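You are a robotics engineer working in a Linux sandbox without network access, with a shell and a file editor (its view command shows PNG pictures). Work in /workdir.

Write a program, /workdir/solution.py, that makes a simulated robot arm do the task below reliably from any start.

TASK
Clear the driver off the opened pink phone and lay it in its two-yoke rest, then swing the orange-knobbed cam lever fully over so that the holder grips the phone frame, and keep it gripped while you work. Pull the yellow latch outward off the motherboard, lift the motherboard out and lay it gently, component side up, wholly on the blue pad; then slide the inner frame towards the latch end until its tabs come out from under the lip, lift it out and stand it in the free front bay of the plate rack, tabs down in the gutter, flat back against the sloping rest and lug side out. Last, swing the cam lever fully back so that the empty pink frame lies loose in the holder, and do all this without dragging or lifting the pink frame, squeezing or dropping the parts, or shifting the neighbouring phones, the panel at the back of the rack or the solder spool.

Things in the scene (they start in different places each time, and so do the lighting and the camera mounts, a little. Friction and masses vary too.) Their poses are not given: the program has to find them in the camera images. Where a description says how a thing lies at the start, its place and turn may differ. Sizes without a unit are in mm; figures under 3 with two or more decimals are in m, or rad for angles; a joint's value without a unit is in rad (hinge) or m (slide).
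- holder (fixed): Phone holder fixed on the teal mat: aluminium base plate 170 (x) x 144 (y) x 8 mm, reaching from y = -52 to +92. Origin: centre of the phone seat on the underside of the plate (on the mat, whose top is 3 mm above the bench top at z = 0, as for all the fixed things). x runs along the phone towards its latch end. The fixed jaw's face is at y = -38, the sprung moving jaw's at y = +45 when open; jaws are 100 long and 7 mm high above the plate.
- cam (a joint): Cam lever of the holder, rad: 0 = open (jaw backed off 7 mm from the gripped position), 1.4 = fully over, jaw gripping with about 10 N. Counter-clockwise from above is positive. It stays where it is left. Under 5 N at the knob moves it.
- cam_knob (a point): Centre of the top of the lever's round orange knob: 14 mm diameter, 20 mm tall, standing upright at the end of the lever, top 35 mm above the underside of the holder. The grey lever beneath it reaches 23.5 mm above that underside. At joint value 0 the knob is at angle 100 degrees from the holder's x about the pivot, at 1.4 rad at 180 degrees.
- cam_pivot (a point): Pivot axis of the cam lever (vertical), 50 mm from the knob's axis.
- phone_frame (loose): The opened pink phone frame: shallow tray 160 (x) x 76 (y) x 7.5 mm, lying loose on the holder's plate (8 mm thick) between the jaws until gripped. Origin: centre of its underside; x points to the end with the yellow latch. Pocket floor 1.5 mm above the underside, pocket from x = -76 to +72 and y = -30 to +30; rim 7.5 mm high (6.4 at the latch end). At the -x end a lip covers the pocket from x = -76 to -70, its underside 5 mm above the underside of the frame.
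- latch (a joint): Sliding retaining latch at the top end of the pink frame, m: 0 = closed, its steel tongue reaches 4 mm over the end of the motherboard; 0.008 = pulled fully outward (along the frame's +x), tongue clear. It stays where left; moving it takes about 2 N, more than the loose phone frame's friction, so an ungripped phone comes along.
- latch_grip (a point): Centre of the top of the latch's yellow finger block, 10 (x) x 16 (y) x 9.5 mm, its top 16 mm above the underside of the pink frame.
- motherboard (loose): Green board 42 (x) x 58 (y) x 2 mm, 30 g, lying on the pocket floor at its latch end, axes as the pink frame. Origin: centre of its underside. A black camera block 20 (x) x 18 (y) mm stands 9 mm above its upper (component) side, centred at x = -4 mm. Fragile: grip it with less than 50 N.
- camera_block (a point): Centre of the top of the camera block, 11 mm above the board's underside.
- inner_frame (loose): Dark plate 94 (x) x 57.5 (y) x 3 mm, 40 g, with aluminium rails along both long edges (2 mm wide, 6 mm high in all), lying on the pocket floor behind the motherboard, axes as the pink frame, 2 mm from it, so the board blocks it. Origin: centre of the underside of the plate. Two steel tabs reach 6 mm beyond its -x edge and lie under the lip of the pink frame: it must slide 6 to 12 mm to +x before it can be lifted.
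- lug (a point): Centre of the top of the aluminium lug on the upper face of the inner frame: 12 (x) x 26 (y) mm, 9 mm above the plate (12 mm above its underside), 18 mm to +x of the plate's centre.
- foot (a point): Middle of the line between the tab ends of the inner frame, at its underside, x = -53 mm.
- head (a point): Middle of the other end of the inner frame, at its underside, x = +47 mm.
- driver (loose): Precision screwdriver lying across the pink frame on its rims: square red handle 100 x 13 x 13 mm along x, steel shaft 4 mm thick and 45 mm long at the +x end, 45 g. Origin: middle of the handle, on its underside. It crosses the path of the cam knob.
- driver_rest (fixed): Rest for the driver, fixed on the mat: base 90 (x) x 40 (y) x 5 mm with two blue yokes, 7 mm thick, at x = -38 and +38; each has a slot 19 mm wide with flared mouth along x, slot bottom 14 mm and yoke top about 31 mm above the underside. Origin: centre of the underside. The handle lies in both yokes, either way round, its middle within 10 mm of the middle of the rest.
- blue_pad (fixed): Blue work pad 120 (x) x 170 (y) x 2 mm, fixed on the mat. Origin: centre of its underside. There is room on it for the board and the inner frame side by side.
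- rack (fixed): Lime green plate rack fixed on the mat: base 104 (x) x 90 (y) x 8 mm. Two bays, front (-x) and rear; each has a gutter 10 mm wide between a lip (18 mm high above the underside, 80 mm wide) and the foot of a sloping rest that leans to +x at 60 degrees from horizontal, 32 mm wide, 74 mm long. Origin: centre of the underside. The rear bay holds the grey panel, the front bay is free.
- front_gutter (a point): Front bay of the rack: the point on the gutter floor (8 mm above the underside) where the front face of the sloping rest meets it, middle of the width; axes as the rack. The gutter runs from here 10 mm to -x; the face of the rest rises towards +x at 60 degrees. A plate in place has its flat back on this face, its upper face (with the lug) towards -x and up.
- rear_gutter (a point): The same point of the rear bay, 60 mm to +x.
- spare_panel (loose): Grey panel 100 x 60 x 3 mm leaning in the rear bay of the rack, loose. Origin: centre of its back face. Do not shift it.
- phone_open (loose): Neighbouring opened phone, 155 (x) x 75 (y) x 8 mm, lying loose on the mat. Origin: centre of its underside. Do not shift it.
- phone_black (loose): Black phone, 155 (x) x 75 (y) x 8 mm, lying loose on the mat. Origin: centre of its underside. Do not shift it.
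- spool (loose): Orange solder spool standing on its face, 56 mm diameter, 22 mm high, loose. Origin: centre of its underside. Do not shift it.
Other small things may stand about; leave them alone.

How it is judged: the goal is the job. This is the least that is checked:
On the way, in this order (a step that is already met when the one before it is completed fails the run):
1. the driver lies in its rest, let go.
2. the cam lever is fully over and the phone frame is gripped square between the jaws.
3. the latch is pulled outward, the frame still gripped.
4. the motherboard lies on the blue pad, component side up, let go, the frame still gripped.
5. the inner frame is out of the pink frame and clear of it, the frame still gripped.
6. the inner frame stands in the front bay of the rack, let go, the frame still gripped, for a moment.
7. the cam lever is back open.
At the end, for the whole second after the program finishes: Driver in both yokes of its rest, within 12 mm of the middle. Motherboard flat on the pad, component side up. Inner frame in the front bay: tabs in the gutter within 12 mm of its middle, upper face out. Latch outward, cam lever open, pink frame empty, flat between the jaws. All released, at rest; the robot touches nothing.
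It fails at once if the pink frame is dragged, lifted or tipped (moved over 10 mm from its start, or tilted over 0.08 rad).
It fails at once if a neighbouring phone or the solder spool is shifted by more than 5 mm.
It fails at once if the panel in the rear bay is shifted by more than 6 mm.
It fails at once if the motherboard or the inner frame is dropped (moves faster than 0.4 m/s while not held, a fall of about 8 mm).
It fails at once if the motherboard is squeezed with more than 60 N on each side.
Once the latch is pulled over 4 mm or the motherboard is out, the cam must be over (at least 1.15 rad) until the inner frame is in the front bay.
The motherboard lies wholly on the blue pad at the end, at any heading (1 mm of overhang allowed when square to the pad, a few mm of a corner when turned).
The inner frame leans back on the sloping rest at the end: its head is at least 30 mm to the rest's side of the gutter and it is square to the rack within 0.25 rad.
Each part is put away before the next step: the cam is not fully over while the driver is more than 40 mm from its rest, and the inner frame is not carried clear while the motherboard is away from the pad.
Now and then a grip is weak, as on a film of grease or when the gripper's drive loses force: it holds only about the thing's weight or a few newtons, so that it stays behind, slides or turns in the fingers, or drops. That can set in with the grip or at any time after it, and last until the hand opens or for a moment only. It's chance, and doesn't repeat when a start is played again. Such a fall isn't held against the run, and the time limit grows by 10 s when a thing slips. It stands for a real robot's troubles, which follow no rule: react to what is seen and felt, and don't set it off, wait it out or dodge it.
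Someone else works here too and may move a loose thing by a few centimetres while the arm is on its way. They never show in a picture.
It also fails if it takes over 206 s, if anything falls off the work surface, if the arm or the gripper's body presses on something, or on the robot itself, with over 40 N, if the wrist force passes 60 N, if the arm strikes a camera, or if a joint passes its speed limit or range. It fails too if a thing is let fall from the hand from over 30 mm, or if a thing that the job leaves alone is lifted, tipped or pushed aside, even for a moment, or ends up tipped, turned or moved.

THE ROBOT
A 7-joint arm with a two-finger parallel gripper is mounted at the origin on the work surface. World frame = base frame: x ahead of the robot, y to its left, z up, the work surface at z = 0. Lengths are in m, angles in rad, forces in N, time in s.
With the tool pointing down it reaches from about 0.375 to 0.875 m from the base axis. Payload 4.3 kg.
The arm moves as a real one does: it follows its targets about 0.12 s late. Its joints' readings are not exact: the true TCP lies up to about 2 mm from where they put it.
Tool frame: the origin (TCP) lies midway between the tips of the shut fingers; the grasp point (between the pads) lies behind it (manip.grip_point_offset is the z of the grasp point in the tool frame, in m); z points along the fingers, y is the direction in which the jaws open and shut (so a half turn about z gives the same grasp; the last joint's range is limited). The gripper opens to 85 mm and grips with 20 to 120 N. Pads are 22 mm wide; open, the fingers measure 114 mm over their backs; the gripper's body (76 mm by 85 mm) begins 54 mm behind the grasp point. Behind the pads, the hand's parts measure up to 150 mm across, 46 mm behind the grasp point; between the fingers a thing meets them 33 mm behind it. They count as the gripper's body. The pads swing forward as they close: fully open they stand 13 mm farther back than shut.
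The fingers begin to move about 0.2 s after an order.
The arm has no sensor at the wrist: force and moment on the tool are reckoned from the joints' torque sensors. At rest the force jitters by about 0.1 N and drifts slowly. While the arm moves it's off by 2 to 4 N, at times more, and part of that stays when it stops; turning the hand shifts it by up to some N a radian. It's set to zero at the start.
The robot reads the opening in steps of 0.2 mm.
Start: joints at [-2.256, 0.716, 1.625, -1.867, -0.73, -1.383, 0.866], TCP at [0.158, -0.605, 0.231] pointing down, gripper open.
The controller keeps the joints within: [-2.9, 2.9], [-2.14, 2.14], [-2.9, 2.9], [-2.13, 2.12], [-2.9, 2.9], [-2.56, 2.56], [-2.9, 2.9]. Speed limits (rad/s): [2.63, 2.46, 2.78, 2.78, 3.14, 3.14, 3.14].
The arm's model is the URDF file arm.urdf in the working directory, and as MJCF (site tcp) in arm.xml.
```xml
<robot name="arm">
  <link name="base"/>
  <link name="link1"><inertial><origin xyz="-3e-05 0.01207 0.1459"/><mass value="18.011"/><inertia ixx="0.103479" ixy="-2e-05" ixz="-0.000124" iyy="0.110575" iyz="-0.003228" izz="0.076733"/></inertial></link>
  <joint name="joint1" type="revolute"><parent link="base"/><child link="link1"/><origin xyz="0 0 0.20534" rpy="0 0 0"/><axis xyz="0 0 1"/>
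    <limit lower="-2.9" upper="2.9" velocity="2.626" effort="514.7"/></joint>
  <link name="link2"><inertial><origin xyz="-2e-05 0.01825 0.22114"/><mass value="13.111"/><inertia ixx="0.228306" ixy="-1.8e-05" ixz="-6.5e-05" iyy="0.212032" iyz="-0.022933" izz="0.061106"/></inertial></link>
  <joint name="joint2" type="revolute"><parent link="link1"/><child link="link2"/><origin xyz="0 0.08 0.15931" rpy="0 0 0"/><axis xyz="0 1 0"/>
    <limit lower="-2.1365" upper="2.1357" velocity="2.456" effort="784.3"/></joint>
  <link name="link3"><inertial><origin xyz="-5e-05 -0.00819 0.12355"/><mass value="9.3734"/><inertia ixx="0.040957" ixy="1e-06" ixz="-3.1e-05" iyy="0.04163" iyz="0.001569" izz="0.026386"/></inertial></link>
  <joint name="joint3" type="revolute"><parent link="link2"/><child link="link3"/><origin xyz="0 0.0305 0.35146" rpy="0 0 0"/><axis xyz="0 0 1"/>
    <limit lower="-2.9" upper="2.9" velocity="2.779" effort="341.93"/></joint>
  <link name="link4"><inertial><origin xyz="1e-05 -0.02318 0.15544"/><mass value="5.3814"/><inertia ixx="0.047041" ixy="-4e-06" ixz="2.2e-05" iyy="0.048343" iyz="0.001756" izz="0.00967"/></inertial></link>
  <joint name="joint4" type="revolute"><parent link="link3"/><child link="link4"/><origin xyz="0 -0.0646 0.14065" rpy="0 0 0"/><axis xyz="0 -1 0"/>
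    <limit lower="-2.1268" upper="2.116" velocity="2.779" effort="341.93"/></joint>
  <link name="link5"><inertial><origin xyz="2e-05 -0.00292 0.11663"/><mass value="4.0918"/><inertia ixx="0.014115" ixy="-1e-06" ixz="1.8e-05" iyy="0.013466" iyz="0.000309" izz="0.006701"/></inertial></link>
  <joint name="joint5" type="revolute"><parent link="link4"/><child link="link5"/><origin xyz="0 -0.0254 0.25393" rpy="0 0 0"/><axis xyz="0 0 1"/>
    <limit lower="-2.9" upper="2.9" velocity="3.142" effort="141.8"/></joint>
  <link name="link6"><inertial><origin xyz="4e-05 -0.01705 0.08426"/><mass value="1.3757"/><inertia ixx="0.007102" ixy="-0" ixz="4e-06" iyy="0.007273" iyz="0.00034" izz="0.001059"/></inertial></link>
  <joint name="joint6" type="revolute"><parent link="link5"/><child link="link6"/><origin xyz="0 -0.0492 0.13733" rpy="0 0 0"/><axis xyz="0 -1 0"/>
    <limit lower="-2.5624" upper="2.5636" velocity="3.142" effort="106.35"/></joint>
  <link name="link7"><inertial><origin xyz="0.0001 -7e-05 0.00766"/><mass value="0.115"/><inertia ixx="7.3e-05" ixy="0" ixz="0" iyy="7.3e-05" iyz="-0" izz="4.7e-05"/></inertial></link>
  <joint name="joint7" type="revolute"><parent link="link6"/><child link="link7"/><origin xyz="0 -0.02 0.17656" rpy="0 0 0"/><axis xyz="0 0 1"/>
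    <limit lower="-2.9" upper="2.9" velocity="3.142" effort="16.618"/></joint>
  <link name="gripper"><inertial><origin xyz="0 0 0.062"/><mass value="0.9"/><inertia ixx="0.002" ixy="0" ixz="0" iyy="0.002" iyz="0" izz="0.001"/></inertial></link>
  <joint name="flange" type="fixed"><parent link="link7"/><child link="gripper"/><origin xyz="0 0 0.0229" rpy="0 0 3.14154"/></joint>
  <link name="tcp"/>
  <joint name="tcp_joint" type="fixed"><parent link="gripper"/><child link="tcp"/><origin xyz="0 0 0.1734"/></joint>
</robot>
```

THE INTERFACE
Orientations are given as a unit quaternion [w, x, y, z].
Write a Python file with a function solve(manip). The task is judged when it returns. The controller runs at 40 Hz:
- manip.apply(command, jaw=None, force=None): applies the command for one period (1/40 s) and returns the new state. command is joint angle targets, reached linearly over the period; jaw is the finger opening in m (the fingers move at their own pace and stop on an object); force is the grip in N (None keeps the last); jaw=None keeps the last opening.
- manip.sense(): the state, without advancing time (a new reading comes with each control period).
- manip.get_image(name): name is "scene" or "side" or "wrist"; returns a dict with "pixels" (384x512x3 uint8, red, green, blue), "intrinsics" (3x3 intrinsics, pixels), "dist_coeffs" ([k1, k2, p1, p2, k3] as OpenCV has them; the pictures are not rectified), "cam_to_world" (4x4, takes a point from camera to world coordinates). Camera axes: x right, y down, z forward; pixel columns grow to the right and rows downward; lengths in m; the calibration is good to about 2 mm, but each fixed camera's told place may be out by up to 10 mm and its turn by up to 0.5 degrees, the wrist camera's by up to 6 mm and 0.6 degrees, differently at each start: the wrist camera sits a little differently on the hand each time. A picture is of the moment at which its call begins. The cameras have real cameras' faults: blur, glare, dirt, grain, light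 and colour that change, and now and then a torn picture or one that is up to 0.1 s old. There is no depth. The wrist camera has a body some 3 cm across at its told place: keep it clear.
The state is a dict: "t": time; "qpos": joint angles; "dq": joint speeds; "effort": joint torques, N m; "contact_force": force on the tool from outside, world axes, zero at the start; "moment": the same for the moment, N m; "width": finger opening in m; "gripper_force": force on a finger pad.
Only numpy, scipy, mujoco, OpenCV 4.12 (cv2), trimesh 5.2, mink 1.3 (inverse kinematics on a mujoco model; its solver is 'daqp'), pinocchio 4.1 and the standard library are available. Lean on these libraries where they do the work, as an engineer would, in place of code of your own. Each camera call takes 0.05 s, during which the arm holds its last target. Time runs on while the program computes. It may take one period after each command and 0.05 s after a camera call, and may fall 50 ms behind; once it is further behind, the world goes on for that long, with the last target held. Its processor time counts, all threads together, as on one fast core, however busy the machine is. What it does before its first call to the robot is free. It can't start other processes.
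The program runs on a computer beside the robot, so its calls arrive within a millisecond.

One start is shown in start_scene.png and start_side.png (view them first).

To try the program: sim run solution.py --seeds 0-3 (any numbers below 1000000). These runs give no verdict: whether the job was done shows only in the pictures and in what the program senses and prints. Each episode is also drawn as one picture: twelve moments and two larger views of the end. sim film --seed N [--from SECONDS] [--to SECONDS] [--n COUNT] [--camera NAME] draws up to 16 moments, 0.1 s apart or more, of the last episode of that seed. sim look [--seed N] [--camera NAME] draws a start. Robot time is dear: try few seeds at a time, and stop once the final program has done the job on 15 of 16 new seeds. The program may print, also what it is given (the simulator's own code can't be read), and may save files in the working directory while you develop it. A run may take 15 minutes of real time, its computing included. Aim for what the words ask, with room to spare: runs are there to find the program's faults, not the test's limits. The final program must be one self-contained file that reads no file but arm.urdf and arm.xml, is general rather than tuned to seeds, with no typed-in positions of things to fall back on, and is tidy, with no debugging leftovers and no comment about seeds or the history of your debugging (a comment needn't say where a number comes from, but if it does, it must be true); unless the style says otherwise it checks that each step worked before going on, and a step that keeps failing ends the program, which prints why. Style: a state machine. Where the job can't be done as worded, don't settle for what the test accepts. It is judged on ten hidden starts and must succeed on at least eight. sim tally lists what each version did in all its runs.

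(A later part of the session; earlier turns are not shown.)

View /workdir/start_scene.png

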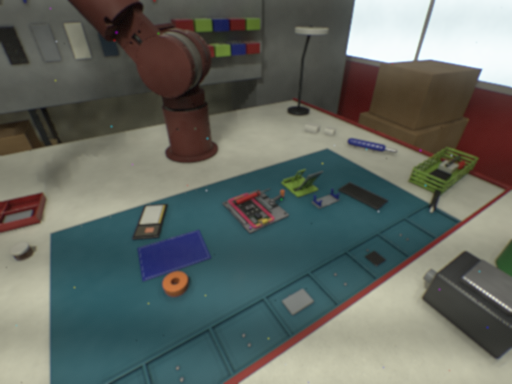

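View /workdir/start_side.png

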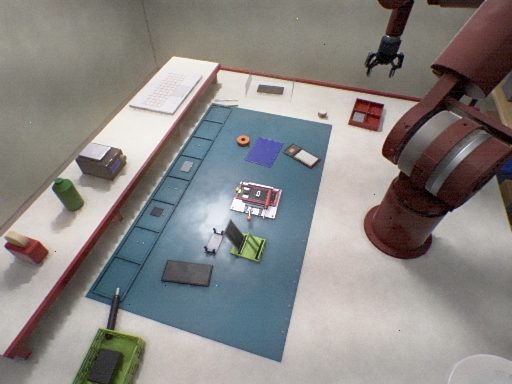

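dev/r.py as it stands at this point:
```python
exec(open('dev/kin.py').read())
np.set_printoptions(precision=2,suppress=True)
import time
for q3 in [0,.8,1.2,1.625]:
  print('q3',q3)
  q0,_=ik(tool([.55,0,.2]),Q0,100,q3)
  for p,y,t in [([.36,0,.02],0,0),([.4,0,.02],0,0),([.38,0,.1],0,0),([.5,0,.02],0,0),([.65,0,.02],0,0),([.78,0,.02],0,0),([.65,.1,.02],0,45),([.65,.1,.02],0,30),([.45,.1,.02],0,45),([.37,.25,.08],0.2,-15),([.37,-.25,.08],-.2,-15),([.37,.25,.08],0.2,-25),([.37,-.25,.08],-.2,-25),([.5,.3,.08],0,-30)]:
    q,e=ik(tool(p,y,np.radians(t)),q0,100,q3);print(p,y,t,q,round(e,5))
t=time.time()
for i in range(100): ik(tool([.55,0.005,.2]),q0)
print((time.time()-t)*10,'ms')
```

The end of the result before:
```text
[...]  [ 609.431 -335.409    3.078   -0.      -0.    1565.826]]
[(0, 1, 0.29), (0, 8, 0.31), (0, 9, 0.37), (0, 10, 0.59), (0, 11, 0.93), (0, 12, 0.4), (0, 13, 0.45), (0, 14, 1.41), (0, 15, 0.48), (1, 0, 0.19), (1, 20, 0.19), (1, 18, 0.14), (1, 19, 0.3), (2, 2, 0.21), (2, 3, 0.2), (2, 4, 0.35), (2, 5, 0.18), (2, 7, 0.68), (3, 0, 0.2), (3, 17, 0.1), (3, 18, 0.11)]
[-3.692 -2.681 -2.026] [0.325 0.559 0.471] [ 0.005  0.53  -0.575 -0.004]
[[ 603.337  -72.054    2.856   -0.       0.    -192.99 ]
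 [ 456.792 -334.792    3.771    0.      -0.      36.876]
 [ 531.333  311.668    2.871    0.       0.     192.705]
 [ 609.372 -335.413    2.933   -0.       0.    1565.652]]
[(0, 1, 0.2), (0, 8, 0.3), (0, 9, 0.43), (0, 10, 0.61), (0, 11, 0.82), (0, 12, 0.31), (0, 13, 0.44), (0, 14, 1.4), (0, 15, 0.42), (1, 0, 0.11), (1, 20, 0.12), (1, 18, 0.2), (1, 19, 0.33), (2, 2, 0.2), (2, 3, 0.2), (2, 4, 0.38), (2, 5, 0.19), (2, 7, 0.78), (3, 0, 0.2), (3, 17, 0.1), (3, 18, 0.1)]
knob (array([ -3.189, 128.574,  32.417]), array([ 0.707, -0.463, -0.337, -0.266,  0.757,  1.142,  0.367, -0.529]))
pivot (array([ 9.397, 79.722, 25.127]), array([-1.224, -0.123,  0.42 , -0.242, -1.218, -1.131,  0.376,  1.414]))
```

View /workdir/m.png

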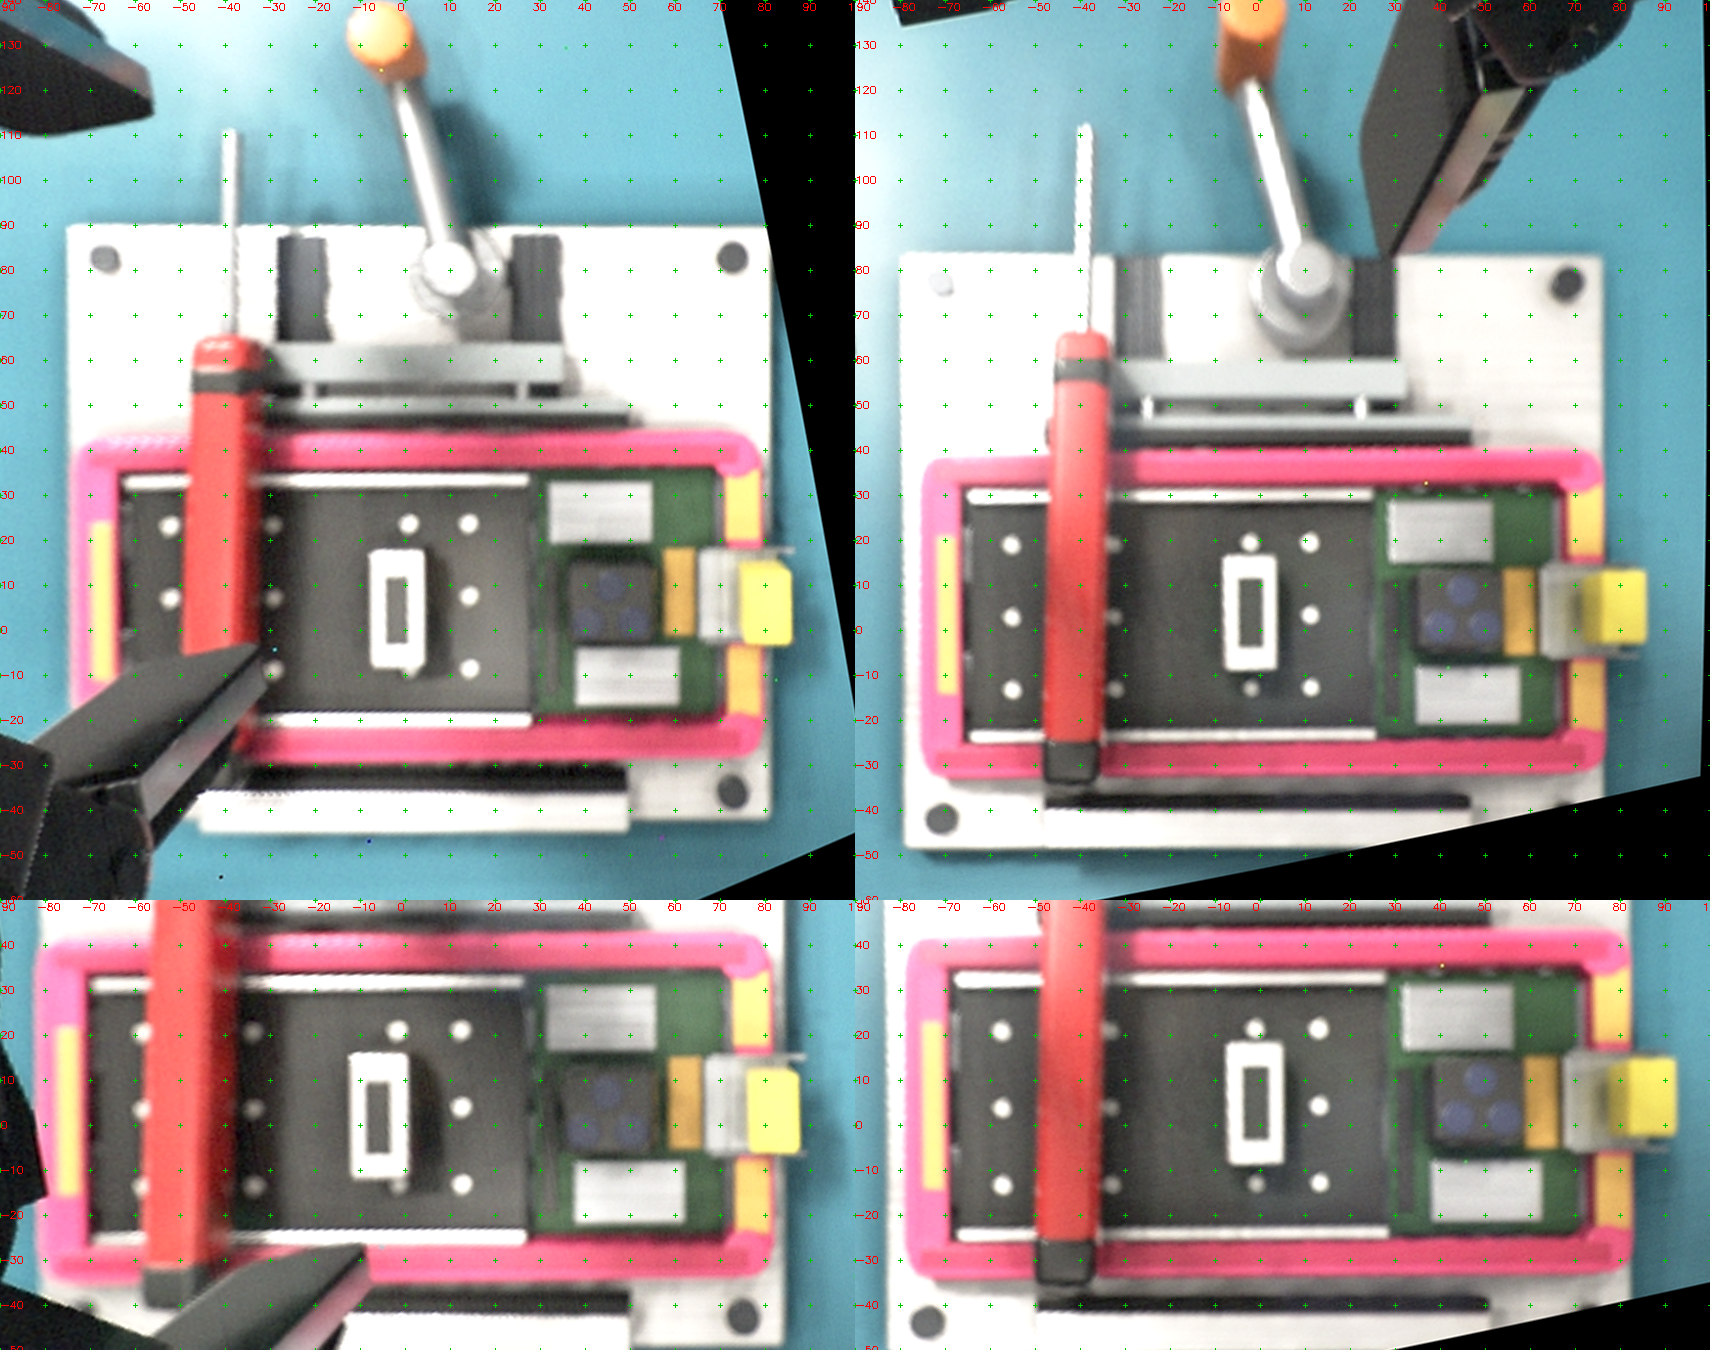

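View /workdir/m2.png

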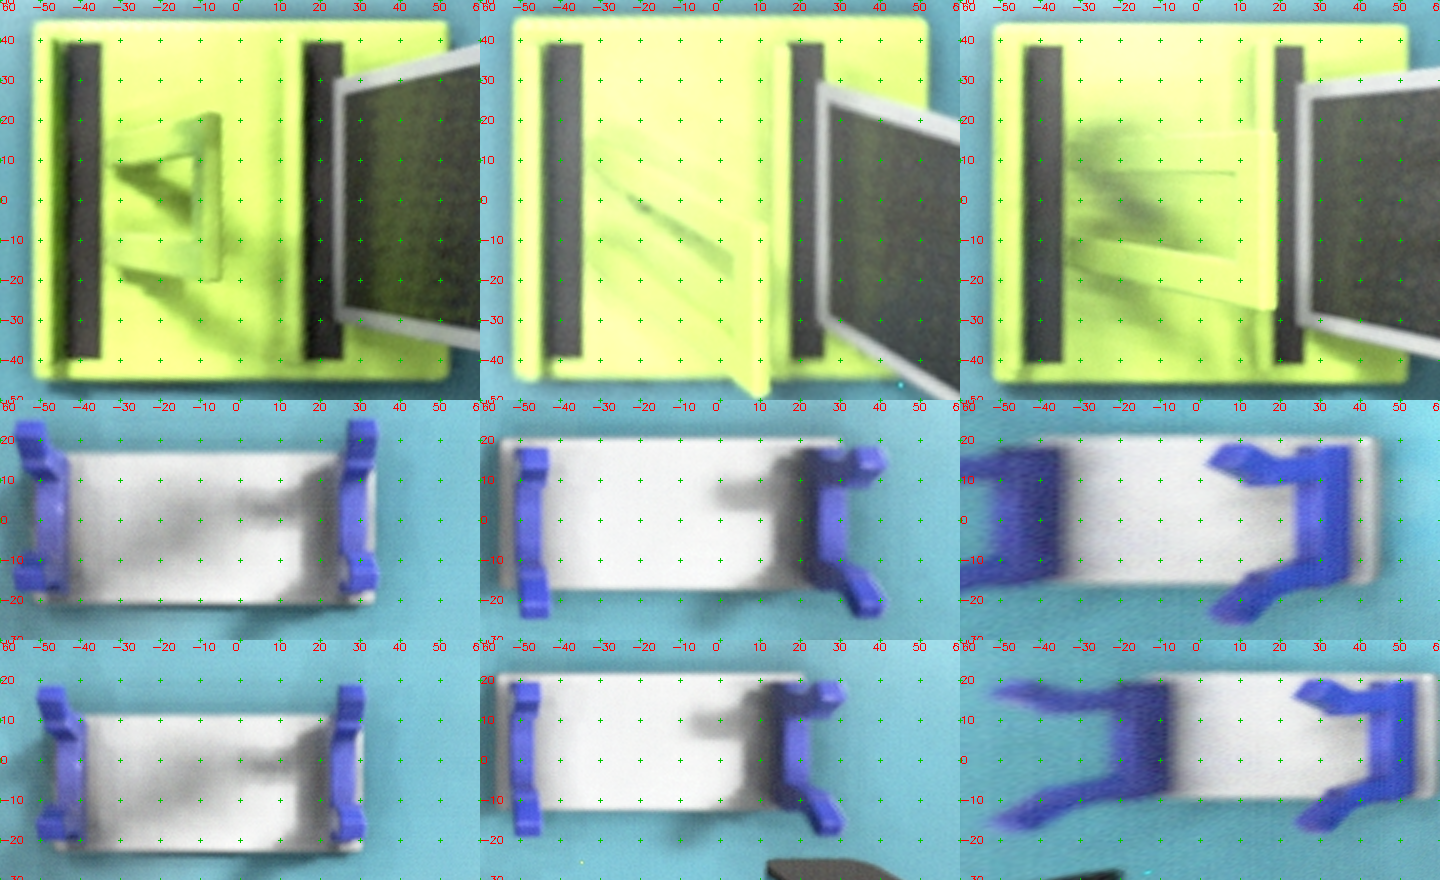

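```bash
cd /workdir; (cat dev/kin.py; cat <<'E'
import pickle
def solve(manip):
    S={'q':manip.sense()['qpos'].copy()}; log=[]
    def ap(q,tag):
        s=manip.apply(q,jaw=0.,force=20);S['q']=q;log.append((tag,q.copy(),s));return s
    def go(T,tag,seed=None):
        q0=S['q'];q1,e=ik(T,q0 if seed is None else seed,100,-.3)
        n=int(40*max(.8,1.875*abs(q1-q0).max()/1.3))
        for i in range(1,n+50):
            u=min(1,i/n);ap(q0+(q1-q0)*u**3*(10-15*u+6*u*u),tag)
    def lin(d,dur,tag,w=40):
        T0=fk(S['q']);n=int(dur*40)
        for i in range(1,n+w):
            u=min(1,i/n);T=T0.copy();T[:3,3]+=np.array(d)*u**3*(10-15*u+6*u*u);ap(ik(T,S['q'],4,-.3)[0],tag)
    go(tool([.55,-.28,.2]),0,np.array([-.3,.5,-.3,-1.8,.2,-.8,0]))
    lin([.124,.265,-.1],2,1);lin([0,0,-.05],1,2);lin([.009,0,0],1.2,3);lin([-.009,0,0],1.2,4);lin([0,.003,0],.5,5);lin([0,-.003,0],.5,6);lin([0,0,.02],1.2,7);lin([0,0,-.05],1,8)
    T=fk(S['q']);f=[]
    for i in range(150):
        T[2,3]-=.005/40;s=ap(ik(T,S['q'],4,-.3)[0],9);f.append(s['contact_force'][2])
        if i>20 and f[-1]-f[-12]>8:break
    for i in range(30):ap(S['q'],9)
    lin([0,0,.02],1.,10)
    pickle.dump(log,open('data/sysid.pkl','wb'))
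E
) > dev/p2.py; sim run dev/p2.py --seeds 0; cat > dev/a.py <<'E'
exec(open('dev/kin.py').read());import pickle
np.set_printoptions(precision=2,suppress=True,linewidth=200,sign=' ',floatmode='fixed')
L=pickle.load(open('data/sysid.pkl','rb'))
for i,(t,q,s) in enumerate(L):
    if i%(3 if t==9 else 6)==0 and t>0:print(t,fk(q)[:3,3]*1e3,(fk(s['qpos'])-fk(q))[:3,3]*1e3,(s['qpos']-q)*1e3,s['contact_force'])
E
python dev/a.py
```

```text
seed 0: ran (26.62 s)
  peaks (forces smoothed over 0.04 s; joint_speed as a share of its limit): {'wrist_N': 25.22, 'joint_speed': 0.5}
seed 0 drawn, picture: /workdir/pics/film_3_0.png
1 run
1 [ 550.06 -279.87  199.95] [ 0.29 -0.17  0.42] [-0.13 -0.41  0.02  0.55 -0.05 -0.13 -0.23] [-6.69 -2.08 -0.75]
1 [ 551.48 -276.83  198.81] [-0.88 -2.86  1.57] [-4.93 -1.46  0.02  2.00 -0.62 -2.35 -5.15] [-7.19 -2.30 -1.00]
1 [ 556.05 -267.08  195.12] [-1.81 -8.94  5.19] [-14.92  -5.11  -0.00   6.26  -1.43  -5.62 -13.53] [-6.91 -3.49  0.30]
1 [ 564.52 -248.96  188.29] [ -2.24 -15.86  10.19] [-25.94 -10.61  -0.00  11.20  -2.82  -9.79 -22.55] [-7.39 -2.47 -0.35]
1 [ 576.79 -222.74  178.39] [ -7.16 -20.49   9.94] [-35.14 -12.96   0.01   5.97  -4.40 -12.58 -31.57] [-6.55 -3.13 -0.95]
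1 [ 592.07 -190.10  166.07] [-11.21 -24.09   9.41] [-41.37 -15.88   0.02  -1.52  -5.91 -13.13 -38.92] [-7.77 -3.26 -1.92]
1 [ 609.09 -153.71  152.34] [-14.31 -26.15   9.53] [-43.75 -21.13   0.01 -11.82  -7.04 -11.05 -42.94] [-6.64 -3.41 -0.83]
1 [ 626.38 -116.77  138.40] [-18.28 -25.69   7.78] [-41.38 -24.78   0.03 -25.57  -7.29  -7.39 -43.04] [-6.94 -3.02 -0.92]
1 [642.39 -82.55 125.49] [-16.81 -23.29   6.94] [-34.92 -25.04   0.05 -29.78  -6.64  -3.06 -39.36] [-6.60 -3.93 -0.43]
1 [655.78 -53.94 114.69] [-14.64 -18.64   5.01] [-25.90 -21.87   0.07 -30.29  -5.24   0.30 -32.62] [-6.16 -2.22 -0.78]
1 [665.57 -33.01 106.80] [-10.51 -13.06   3.10] [-16.84 -15.95   0.09 -24.41  -3.60   2.46 -23.61] [-4.58 -3.25 -0.08]
1 [671.40 -20.55 102.09] [-3.91 -8.07  2.28] [-10.03  -9.28   0.06 -12.79  -2.09   4.49 -14.07] [-5.26 -1.89 -1.01]
1 [673.72 -15.59 100.22] [-0.20 -3.70  0.92] [-4.42 -3.70  0.08 -5.10 -0.85  5.35 -5.78] [-6.39 -1.69 -1.03]
1 [674.00 -15.00 100.00] [ 0.05 -1.06  0.22] [-1.34 -1.04  0.10 -1.48 -0.15  1.86 -0.98] [-6.16 -1.57 -1.53]
1 [674.00 -15.00 100.00] [ 0.05 -0.88  0.33] [-1.20 -0.99  0.08 -1.02 -0.08  1.12 -0.06] [-5.95 -2.01 -1.63]
1 [674.00 -15.00 100.00] [ 0.07 -0.81  0.46] [-1.19 -0.99  0.08 -0.60 -0.10  0.51  0.02] [-5.92 -1.75 -1.36]
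1 [674.00 -15.00 100.00] [ 0.22 -0.44  0.54] [-0.70 -0.92  0.07 -0.18 -0.10  0.27  0.02] [-6.21 -1.90 -1.34]
1 [674.00 -15.00 100.00] [ 0.06  0.04  0.11] [ 0.01 -0.24  0.10 -0.09 -0.09  0.14  0.03] [-6.25 -1.52 -1.50]
1 [674.00 -15.00 100.00] [-0.07  0.07 -0.11] [ 0.11  0.11  0.07 -0.10 -0.10  0.05  0.02] [-6.45 -1.19 -1.57]
1 [674.00 -15.00 100.00] [-0.07  0.07 -0.11] [ 0.11  0.10  0.08 -0.11 -0.10  0.04  0.03] [-6.45 -1.29 -1.52]
2 [674.00 -15.00  99.57] [-0.09 -0.10  0.37] [ 0.12 -0.41 -0.22  0.11 -0.33 -0.69  0.21] [-6.29 -1.08 -1.63]
2 [674.00 -15.00  94.82] [-0.32  0.02  4.50] [ 0.10 -5.45 -0.55  2.29 -1.99 -8.38  2.25] [-5.96 -1.46 -1.32]
2 [674.00 -15.00  84.13] [  0.39   0.38  10.11] [  0.04 -11.75  -0.54   6.68  -4.88 -18.33   5.72] [-5.03 -1.61 -0.48]
2 [674.00 -15.00  70.34] [  3.56   0.40  12.43] [  0.04 -13.69  -0.54  10.06  -6.30 -17.31   5.57] [-5.49 -1.19 -0.59]
2 [674.00 -15.00  58.15] [ 0.57 -0.09  8.53] [  0.07 -10.33  -0.53   4.58  -5.57 -14.32   4.65] [-6.15 -2.51 -0.73]
2 [674.00 -15.00  51.33] [-0.95 -0.35  3.31] [ 0.13 -4.18 -0.53  0.98 -3.03 -7.64  2.66] [-6.34 -3.01 -0.70]
2 [674.00 -15.00  50.00] [-0.21 -0.25  0.19] [ 0.14  0.28 -0.53  0.82 -0.55 -1.70  0.71] [-5.64 -1.77 -0.23]
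2 [674.00 -15.00  50.00] [ 0.06 -0.25 -0.02] [ 0.12  0.46 -0.52  0.56 -0.14 -0.39  0.14] [-5.76 -2.00  0.13]
2 [674.00 -15.00  50.00] [-0.08 -0.26 -0.12] [ 0.13  0.44 -0.51  0.18 -0.05 -0.15  0.03] [-5.94 -2.18  0.23]
2 [674.00 -15.00  50.00] [-0.12 -0.26 -0.17] [ 0.13  0.46 -0.51  0.08 -0.02 -0.07  0.02] [-5.89 -2.18  0.28]
2 [674.00 -15.00  50.00] [-0.12 -0.26 -0.17] [ 0.15  0.46 -0.52  0.05 -0.02 -0.03  0.01] [-5.84 -2.14  0.26]
2 [674.00 -15.00  50.00] [-0.14 -0.27 -0.18] [ 0.13  0.45 -0.52  0.02 -0.01 -0.02  0.01] [-5.87 -2.19  0.18]
2 [674.00 -15.00  50.00] [-0.15 -0.28 -0.18] [ 0.13  0.44 -0.50 -0.00 -0.03 -0.01  0.00] [-5.87 -2.16  0.31]
3 [674.02 -15.00  50.00] [-0.16 -0.27 -0.19] [ 0.15  0.43 -0.51 -0.06  0.00  0.04 -0.00] [-5.92 -2.18  0.36]
3 [674.44 -15.00  50.00] [-0.59 -0.29 -0.19] [ 0.33 -0.20 -0.52 -1.54  0.03  0.84 -0.24] [-5.92 -2.11  0.32]
3 [675.62 -15.00  50.00] [-1.78 -0.27 -0.19] [ 0.87 -1.99 -0.52 -5.70  0.22  3.12 -0.83] [-5.82 -2.12  0.30]
3 [677.46 -15.00  50.00] [-3.21 -0.21 -0.06] [  1.67  -4.70  -0.53 -11.47   0.52   6.64  -1.77] [-5.97 -2.25  0.21]
3 [679.54 -15.00  50.00] [-1.65  0.80  0.87] [ 2.59 -4.99 -0.53 -8.83  0.82  6.10 -2.88] [-6.42 -3.95 -0.15]
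3 [681.38 -15.00  50.00] [-0.63  1.77  0.38] [ 3.40 -2.54 -0.54 -4.79  1.08  4.09 -1.68] [-6.02 -3.84  1.26]
3 [682.56 -15.00  50.00] [-0.94  1.35 -0.36] [ 2.50 -0.86 -0.51 -3.40  1.24  2.35 -0.99] [-6.84 -3.57  0.66]
3 [682.98 -15.00  50.00] [-0.30  0.56 -0.20] [ 0.65 -0.29 -0.19 -1.25  1.31  0.98 -0.46] [-6.24 -3.46  0.53]
3 [683.00 -15.00  50.00] [ 0.11  0.53 -0.03] [-0.01 -0.17  0.22 -0.09  1.33  0.28 -0.18] [-6.08 -3.54  0.82]
3 [683.00 -15.00  50.00] [ 0.04  0.55 -0.03] [-0.00 -0.19  0.24 -0.11  1.32  0.10 -0.09] [-6.18 -3.41  0.59]
3 [683.00 -15.00  50.00] [ 0.03  0.54 -0.03] [-0.01 -0.20  0.24 -0.11  1.31  0.06 -0.03] [-6.14 -3.37  0.69]
3 [683.00 -15.00  50.00] [ 0.01  0.55 -0.03] [-0.01 -0.19  0.25 -0.11  1.31  0.03 -0.04] [-6.13 -3.46  0.75]
3 [683.00 -15.00  50.00] [ 0.01  0.35  0.01] [ 0.00 -0.20  0.23 -0.11  0.66  0.02 -0.01] [-5.97 -3.44  0.48]
3 [683.00 -15.00  50.00] [-0.01  0.17  0.01] [-0.02 -0.15  0.24 -0.10  0.09  0.01 -0.00] [-6.02 -3.41  0.28]
3 [683.00 -15.00  50.00] [-0.15  0.15 -0.27] [ 0.01  0.27  0.23 -0.12  0.09 -0.01 -0.01] [-6.58 -3.44 -0.08]
4 [682.86 -15.00  50.00] [-0.02  0.13 -0.31] [-0.08  0.55  0.23  0.40  0.07 -0.26  0.07] [-6.46 -3.42 -0.07]
4 [682.07 -15.00  50.00] [ 0.77  0.13 -0.32] [-0.45  1.77  0.24  3.21 -0.05 -1.79  0.48] [-6.53 -3.40 -0.02]
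4 [680.52 -15.00  50.00] [ 2.31  0.17 -0.33] [-1.11  4.16  0.26  8.72 -0.24 -4.81  1.28] [-6.53 -3.38 -0.07]
4 [678.50 -15.00  50.00] [ 2.26 -0.24 -0.88] [-2.03  6.21  0.26 11.48 -0.57 -7.87  2.32] [-5.62 -3.09 -0.88]
4 [676.48 -15.00  50.00] [ 0.91 -1.47 -0.97] [-2.90  4.19  0.24  6.37 -0.87 -4.61  2.04] [-5.37 -3.68 -1.51]
4 [674.93 -15.00  50.00] [ 0.79 -2.12  0.15] [-3.59  1.51  0.26  4.05 -1.10 -3.26  1.30] [-5.37 -3.00 -1.52]
4 [674.14 -15.00  50.00] [ 0.72 -1.57  0.39] [-2.44  0.45  0.24  2.39 -1.21 -1.58  0.69] [-6.07 -1.91 -1.05]
4 [674.00 -15.00  50.00] [-0.03 -0.58 -0.04] [-0.61  0.25  0.23  0.39 -1.23 -0.50  0.28] [-6.02 -2.33 -0.69]
4 [674.00 -15.00  50.00] [-0.06 -0.22 -0.10] [-0.03  0.24  0.24  0.14 -1.23 -0.17  0.12] [-5.61 -2.18 -0.80]
4 [674.00 -15.00  50.00] [-0.03 -0.21 -0.10] [ 0.00  0.23  0.24  0.13 -1.23 -0.08  0.06] [-5.64 -2.10 -0.81]
4 [674.00 -15.00  50.00] [-0.02 -0.23 -0.11] [-0.00  0.24  0.23  0.12 -1.24 -0.05  0.04] [-5.54 -2.14 -0.78]
4 [674.00 -15.00  50.00] [-0.01 -0.24 -0.11] [-0.02  0.24  0.23  0.11 -1.24 -0.01  0.01] [-5.44 -2.19 -0.84]
4 [674.00 -15.00  50.00] [ 0.08 -0.06  0.06] [-0.00 -0.06  0.23  0.11 -0.73 -0.01  0.01] [-5.55 -2.52 -0.73]
4 [674.00 -15.00  50.00] [ 0.18  0.17  0.21] [ 0.02 -0.33  0.23  0.12 -0.09 -0.02 -0.00] [-5.97 -2.79 -0.87]
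5 [674.00 -14.92  50.00] [ 0.19  0.08  0.22] [-0.12 -0.34  0.23  0.13 -0.06 -0.01 -0.11] [-6.05 -2.83 -0.78]
5 [674.00 -13.78  50.00] [ 0.18 -0.96  0.20] [-1.68 -0.30  0.24  0.21 -0.07 -0.05 -1.79] [-6.13 -2.72 -0.83]
5 [674.00 -12.31  50.00] [ 0.22 -1.03  0.21] [-1.81 -0.25  0.24  0.32 -0.07 -0.10 -3.97] [-5.81 -2.58 -0.90]
5 [674.00 -12.00  50.00] [ 0.25  0.25  0.21] [ 0.10 -0.23  0.23  0.35 -0.08 -0.13 -1.68] [-7.14 -1.98  0.00]
5 [674.00 -12.00  50.00] [ 0.25  0.50  0.21] [ 0.47 -0.25  0.23  0.34 -0.07 -0.13 -0.73] [-6.84 -1.76 -0.34]
5 [674.00 -12.00  50.00] [ 0.24  0.50  0.19] [ 0.46 -0.23  0.25  0.33 -0.07 -0.12 -0.37] [-6.86 -1.83 -0.26]
5 [674.00 -12.00  50.00] [-0.20  0.42 -0.00] [ 0.43 -0.24  0.24 -0.38 -0.06 -0.14 -0.18] [-6.74 -2.25 -0.21]
5 [674.00 -12.00  50.00] [-0.38  0.41 -0.07] [ 0.46 -0.26  0.25 -0.68 -0.07 -0.12 -0.11] [-6.64 -2.33 -0.08]
5 [674.00 -12.00  50.00] [-0.38  0.39 -0.08] [ 0.44 -0.24  0.24 -0.67 -0.07 -0.12 -0.07] [-6.70 -2.34 -0.21]
5 [674.00 -12.00  50.00] [-0.38  0.38 -0.07] [ 0.45 -0.25  0.22 -0.68 -0.07 -0.11 -0.03] [-6.64 -2.32 -0.17]
6 [674.00 -12.17  50.00] [-0.16  0.54 -0.08] [ 0.71 -0.24  0.23 -0.67 -0.05  0.46  0.25] [-6.72 -2.27 -0.16]
6 [674.00 -13.50  50.00] [-0.07  1.84 -0.09] [ 2.69 -0.27  0.22 -0.77 -0.05  0.79  2.19] [-6.87 -2.49  0.04]
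6 [674.00 -14.83  50.00] [-0.07  3.09 -0.09] [ 4.54 -0.31  0.25 -0.86 -0.07  0.84  3.82] [-6.95 -2.27 -0.02]
6 [674.00 -15.00  50.00] [-0.09  1.65 -0.08] [ 2.41 -0.33  0.23 -0.87 -0.05  0.86  1.43] [-7.54 -2.59 -0.59]
6 [674.00 -15.00  50.00] [-0.12  0.37 -0.08] [ 0.52 -0.33  0.23 -0.88 -0.07  0.86  0.66] [-6.56 -2.77 -0.72]
6 [674.00 -15.00  50.00] [-0.13  0.10 -0.07] [ 0.12 -0.34  0.22 -0.89 -0.04  0.85  0.34] [-6.29 -2.47 -0.93]
6 [674.00 -15.00  50.00] [-0.12  0.10 -0.07] [ 0.13 -0.34  0.22 -0.88 -0.06  0.87  0.18] [-6.33 -2.39 -0.93]
6 [674.00 -15.00  50.00] [-0.14  0.10 -0.09] [ 0.14 -0.31  0.22 -0.89 -0.06  0.86  0.09] [-6.35 -2.39 -0.78]
6 [674.00 -15.00  50.00] [-0.12  0.09 -0.08] [ 0.12 -0.32  0.22 -0.88 -0.06  0.87  0.05] [-6.29 -2.38 -0.89]
6 [674.00 -15.00  50.00] [-0.13  0.10 -0.09] [ 0.12 -0.32  0.24 -0.88 -0.06  0.85  0.05] [-6.46 -2.45 -0.89]
7 [674.00 -15.00  50.19] [-0.12  0.17 -0.28] [ 0.12 -0.07  0.24 -0.92  0.28  1.16 -0.06] [-6.34 -2.47 -0.79]
7 [674.00 -15.00  51.66] [-0.13  0.20 -1.75] [ 0.10  1.96  0.09 -1.22  1.72  3.31 -0.75] [-6.23 -2.32 -0.84]
7 [674.00 -15.00  54.83] [-1.14  0.12 -4.60] [ 0.08  5.99 -0.36 -1.90  3.83  5.02 -2.23] [-5.87 -2.40 -1.53]
7 [674.00 -15.00  59.22] [-1.84  0.76 -5.62] [ 0.06  6.88 -0.38 -2.91  6.61  5.44 -3.43] [-6.22 -3.49 -1.52]
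7 [674.00 -15.00  63.79] [-0.77  0.19 -3.82] [ 0.04  4.64 -0.38 -2.23  4.00  5.32 -2.51] [-6.35 -2.71  0.27]
7 [674.00 -15.00  67.47] [ 0.30  0.11 -2.07] [ 0.02  2.72 -0.39 -0.75  2.72  4.19 -1.77] [-5.98 -3.26 -1.09]
7 [674.00 -15.00  69.51] [ 0.05 -0.07 -1.13] [ 0.03  1.48 -0.40 -0.58  1.42  2.27 -0.98] [-6.40 -3.94 -1.24]
7 [674.00 -15.00  70.00] [-0.06 -0.16 -0.28] [ 0.04  0.39 -0.39 -0.26  0.48  0.58 -0.33] [-7.03 -4.77 -2.37]
7 [674.00 -15.00  70.00] [-0.05 -0.20 -0.07] [ 0.02  0.19 -0.37 -0.05  0.17  0.10 -0.10] [-7.35 -4.55 -2.74]
7 [674.00 -15.00  70.00] [-0.08 -0.22 -0.06] [ 0.02  0.18 -0.39 -0.05  0.10  0.03 -0.05] [-7.36 -4.50 -2.70]
7 [674.00 -15.00  70.00] [-0.08 -0.23 -0.05] [ 0.03  0.18 -0.38 -0.04  0.05  0.01 -0.02] [-7.16 -4.48 -2.47]
7 [674.00 -15.00  70.00] [-0.09 -0.25 -0.05] [ 0.03  0.19 -0.41 -0.05  0.03  0.01  0.00] [-7.13 -4.43 -2.62]
7 [674.00 -15.00  70.00] [-0.10 -0.25 -0.06] [ 0.03  0.20 -0.41 -0.06  0.01 -0.00 -0.01] [-7.22 -4.56 -2.57]
7 [674.00 -15.00  70.00] [-0.08 -0.24 -0.04] [ 0.04  0.17 -0.39 -0.05  0.00  0.01 -0.00] [-7.19 -4.55 -2.52]
8 [674.00 -15.00  69.94] [-0.09 -0.26  0.01] [ 0.01  0.11 -0.39 -0.02 -0.04 -0.09  0.01] [-7.25 -4.55 -2.66]
8 [674.00 -15.00  67.10] [-0.10 -0.41  2.84] [-0.19 -3.67 -0.41  0.81 -1.86 -4.45  1.31] [-7.26 -4.31 -2.68]
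8 [674.00 -15.00  58.24] [ 0.03 -0.75 10.95] [ -0.47 -14.50  -0.41   3.17  -7.65 -16.65   5.37] [-6.68 -4.46 -1.65]
8 [674.00 -15.00  45.00] [ 3.23 -0.99 14.64] [ -0.39 -18.73  -0.41   5.85 -10.66 -16.46   5.93] [-5.68 -4.08 -0.56]
8 [674.00 -15.00  31.76] [ 2.90 -0.21 11.19] [ -0.24 -13.42  -0.39   6.71  -7.72 -15.12   5.34] [-5.59 -1.20 -0.26]
8 [674.00 -15.00  22.90] [-0.02 -0.58  5.05] [-0.10 -6.23 -0.40  2.21 -5.16 -9.39  3.51] [-7.81 -3.15 -2.67]
8 [674.00 -15.00  20.06] [-0.64 -0.47  0.79] [-0.05 -0.79 -0.38  0.38 -1.67 -3.09  1.31] [-5.83 -2.25 -0.79]
8 [674.00 -15.00  20.00] [-0.02 -0.32  0.07] [-0.04  0.20 -0.36  0.38 -0.37 -0.51  0.24] [-5.44 -1.37  0.24]
8 [674.00 -15.00  20.00] [ 0.10 -0.30  0.06] [-0.07  0.21 -0.37  0.39 -0.19 -0.20  0.07] [-5.47 -1.48  0.29]
8 [674.00 -15.00  20.00] [ 0.15 -0.28  0.08] [-0.06  0.18 -0.39  0.39 -0.07 -0.08  0.00] [-5.43 -1.50  0.34]
8 [674.00 -15.00  20.00] [ 0.15 -0.28  0.06] [-0.07  0.20 -0.38  0.38 -0.04 -0.05  0.02] [-5.49 -1.32  0.40]
8 [674.00 -15.00  20.00] [ 0.16 -0.26  0.06] [-0.06  0.19 -0.37  0.38 -0.02 -0.03  0.00] [-5.43 -1.39  0.37]
8 [674.00 -15.00  20.00] [ 0.13 -0.28  0.05] [-0.05  0.19 -0.39  0.31 -0.01 -0.01  0.01] [-5.14 -1.46  0.19]
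9 [674.00 -15.00  19.88] [-0.44 -0.35 -0.07] [-0.05  0.01 -0.38 -0.58 -0.09 -0.17  0.06] [-4.74 -1.49  0.10]
9 [674.00 -15.00  19.50] [-0.47 -0.33  0.28] [-0.06 -0.53 -0.34 -0.62 -0.32 -0.68  0.19] [-4.58 -1.48  0.17]
9 [674.00 -15.00  19.13] [-0.47 -0.06  0.56] [-0.05 -1.08  0.00 -0.62 -0.41 -1.18  0.23] [-4.76 -1.15  0.13]
9 [674.00 -15.00  18.75] [-0.09  0.14  0.86] [-0.05 -1.62  0.28 -0.61 -0.38 -0.68  0.26] [-5.02 -1.30  0.31]
9 [674.00 -15.00  18.38] [ 0.17  0.20  1.21] [-0.04 -2.17  0.31 -0.61 -0.36 -0.47  0.26] [-5.16 -1.64  0.46]
9 [674.00 -15.00  18.00] [ 0.29  0.25  1.56] [-0.04 -2.68  0.32 -0.56 -0.37 -0.71  0.27] [-5.26 -1.42  0.31]
9 [674.00 -15.00  17.63] [ 0.30  0.27  1.62] [-0.02 -2.78  0.32 -0.58 -0.40 -0.75  0.27] [-5.37 -1.34  0.43]
9 [674.00 -15.00  17.25] [ 0.17  0.24  1.33] [ 0.00 -2.33  0.31 -0.57 -0.42 -0.71  0.26] [-5.46 -1.62  0.43]
9 [674.00 -15.00  16.88] [-0.07  0.19  0.87] [-0.01 -1.64  0.32 -0.58 -0.40 -0.72  0.28] [-5.89 -1.62  0.68]
9 [674.00 -15.00  16.50] [-0.27  0.16  0.49] [ 0.00 -1.06  0.32 -0.57 -0.41 -0.74  0.27] [-5.71 -1.73  1.03]
9 [674.00 -15.00  16.13] [-0.38  0.16  0.28] [ 0.01 -0.74  0.35 -0.56 -0.41 -0.75  0.25] [-6.16 -1.20  0.79]
9 [674.00 -15.00  15.75] [-0.39  0.15  0.26] [ 0.01 -0.69  0.32 -0.55 -0.38 -0.74  0.26] [-5.85 -1.21  1.26]
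9 [674.00 -15.00  15.38] [-0.36  0.15  0.30] [ 0.02 -0.76  0.31 -0.55 -0.41 -0.74  0.25] [-6.04 -0.93  0.86]
9 [674.00 -15.00  15.00] [-0.33  0.17  0.37] [ 0.03 -0.88  0.32 -0.56 -0.39 -0.74  0.27] [-5.96 -0.79  0.54]
9 [674.00 -15.00  14.63] [-0.31  0.20  0.41] [ 0.05 -0.93  0.34 -0.55 -0.40 -0.75  0.26] [-5.82 -1.22  0.19]
9 [674.00 -15.00  14.25] [-0.32  0.19  0.40] [ 0.05 -0.92  0.32 -0.56 -0.39 -0.75  0.27] [-5.90 -1.10  0.04]
9 [674.00 -15.00  13.88] [-0.32  0.19  0.38] [ 0.05 -0.87  0.33 -0.54 -0.41 -0.75  0.27] [-5.52 -0.68  0.05]
9 [674.00 -15.00  13.50] [-0.33  0.20  0.34] [ 0.06 -0.82  0.34 -0.54 -0.40 -0.74  0.26] [-5.42 -0.71  0.35]
9 [674.00 -15.00  13.13] [-0.35  0.19  0.33] [ 0.08 -0.80  0.31 -0.55 -0.40 -0.75  0.26] [-5.63 -0.93  0.65]
9 [674.00 -15.00  12.75] [-0.35  0.21  0.32] [ 0.08 -0.79  0.33 -0.54 -0.40 -0.74  0.27] [-5.99 -0.89  0.37]
9 [674.00 -15.00  12.38] [-0.35  0.21  0.33] [ 0.09 -0.81  0.33 -0.55 -0.41 -0.76  0.28] [-6.00 -0.85  0.51]
9 [674.00 -15.00  12.00] [-0.35  0.20  0.34] [ 0.09 -0.83  0.32 -0.57 -0.42 -0.74  0.27] [-6.00 -0.91  0.26]
9 [674.00 -15.00  11.63] [-0.35  0.20  0.34] [ 0.09 -0.81  0.31 -0.55 -0.41 -0.74  0.27] [-5.96 -0.85 -0.07]
9 [674.00 -15.00  11.25] [-0.36  0.21  0.33] [ 0.10 -0.81  0.32 -0.58 -0.40 -0.74  0.26] [-6.00 -0.87  0.22]
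9 [674.00 -15.00  10.88] [-0.35  0.21  0.34] [ 0.10 -0.83  0.32 -0.58 -0.40 -0.73  0.27] [-6.00 -0.60  0.27]
9 [674.00 -15.00  10.50] [-0.36  0.22  0.33] [ 0.12 -0.81  0.31 -0.58 -0.41 -0.74  0.26] [-5.83 -0.67  0.33]
9 [674.00 -15.00  10.13] [-0.37  0.22  0.32] [ 0.12 -0.80  0.32 -0.59 -0.41 -0.74  0.26] [-5.72 -0.76  0.12]
9 [674.00 -15.00   9.75] [-0.37  0.23  0.42] [ 0.13 -0.92  0.29 -0.55 -0.44 -0.91  0.25] [-8.14  0.41 17.44]
9 [674.00 -15.00   9.75] [-0.38  0.22  0.39] [ 0.15 -0.87  0.27 -0.56 -0.44 -0.88  0.10] [-8.10  0.86 25.21]
9 [674.00 -15.00   9.75] [-0.37  0.23  0.39] [ 0.16 -0.86  0.27 -0.53 -0.44 -0.89  0.04] [-8.00  1.05 24.94]
9 [674.00 -15.00   9.75] [-0.37  0.23  0.40] [ 0.16 -0.88  0.27 -0.54 -0.44 -0.89  0.03] [-8.05  1.23 24.91]
9 [674.00 -15.00   9.75] [-0.37  0.21  0.40] [ 0.14 -0.88  0.27 -0.54 -0.44 -0.89  0.00] [-8.06  1.01 25.01]
9 [674.00 -15.00   9.75] [-0.37  0.21  0.39] [ 0.13 -0.87  0.27 -0.54 -0.43 -0.90 -0.00] [-7.98  1.15 25.07]
9 [674.00 -15.00   9.75] [-0.38  0.22  0.39] [ 0.15 -0.86  0.27 -0.54 -0.42 -0.90 -0.01] [-8.10  1.04 25.12]
9 [674.00 -15.00   9.75] [-0.38  0.21  0.39] [ 0.14 -0.87  0.26 -0.55 -0.43 -0.91  0.02] [-8.12  0.99 25.14]
9 [674.00 -15.00   9.75] [-0.36  0.23  0.40] [ 0.15 -0.89  0.29 -0.54 -0.45 -0.89 -0.01] [-8.10  1.03 25.05]
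9 [674.00 -15.00   9.75] [-0.38  0.20  0.39] [ 0.15 -0.86  0.25 -0.54 -0.45 -0.90 -0.01] [-8.05  1.12 24.95]
9 [674.00 -15.00   9.75] [-0.36  0.22  0.40] [ 0.14 -0.88  0.27 -0.53 -0.44 -0.90 -0.01] [-8.02  1.06 25.02]
10 [674.00 -15.00   9.83] [-0.37  0.22  0.31] [ 0.13 -0.76  0.28 -0.54 -0.39 -0.78 -0.03] [-7.95  1.01 25.03]
10 [674.00 -15.00  11.33] [-0.36  0.20 -1.19] [ 0.09  1.46  0.27 -0.50  0.69  1.24 -0.77] [-8.07  1.07 25.06]
10 [674.00 -15.00  15.25] [-0.37  0.23 -5.08] [ 0.03  7.15  0.31 -0.51  3.50  6.54 -2.67] [-8.13  0.37 20.13]
10 [674.00 -15.00  20.69] [ 0.16  0.58 -8.54] [-0.09 12.00  0.38 -0.67  7.46 12.62 -4.79] [-5.76 -1.76 -0.79]
10 [674.00 -15.00  25.80] [-0.66  0.65 -6.28] [-0.16  8.60  0.34 -0.91  5.91  7.52 -3.18] [-5.58 -1.76 -2.29]
10 [674.00 -15.00  28.94] [ 0.23  0.33 -2.13] [-0.18  2.44  0.33 -1.14  2.82  4.71 -1.85] [-5.38 -2.68 -1.02]
10 [674.00 -15.00  29.75] [-0.10  0.22 -0.28] [-0.20 -0.27  0.33 -1.19  1.16  1.52 -0.72] [-5.06 -3.37 -0.51]
10 [674.00 -15.00  29.75] [-0.46  0.06 -0.21] [-0.22 -0.32  0.33 -1.20  0.44  0.50 -0.24] [-5.24 -3.51 -0.65]
10 [674.00 -15.00  29.75] [-0.55  0.03 -0.21] [-0.22 -0.30  0.33 -1.18  0.22  0.25 -0.12] [-5.06 -3.22 -0.48]
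10 [674.00 -15.00  29.75] [-0.60 -0.01 -0.20] [-0.22 -0.29  0.32 -1.18  0.10  0.12 -0.05] [-5.51 -3.02 -0.41]
10 [674.00 -15.00  29.75] [-0.04  0.07  0.07] [-0.22 -0.31  0.31 -0.25  0.06  0.05 -0.03] [-5.88 -3.07 -0.54]
10 [674.00 -15.00  29.75] [ 0.27  0.13  0.20] [-0.20 -0.32  0.33  0.23  0.02  0.04 -0.02] [-5.65 -3.45 -0.70]
10 [674.00 -15.00  29.75] [ 0.29  0.13  0.20] [-0.20 -0.31  0.33  0.27  0.02  0.06  0.02] [-5.62 -3.38 -0.76]
```

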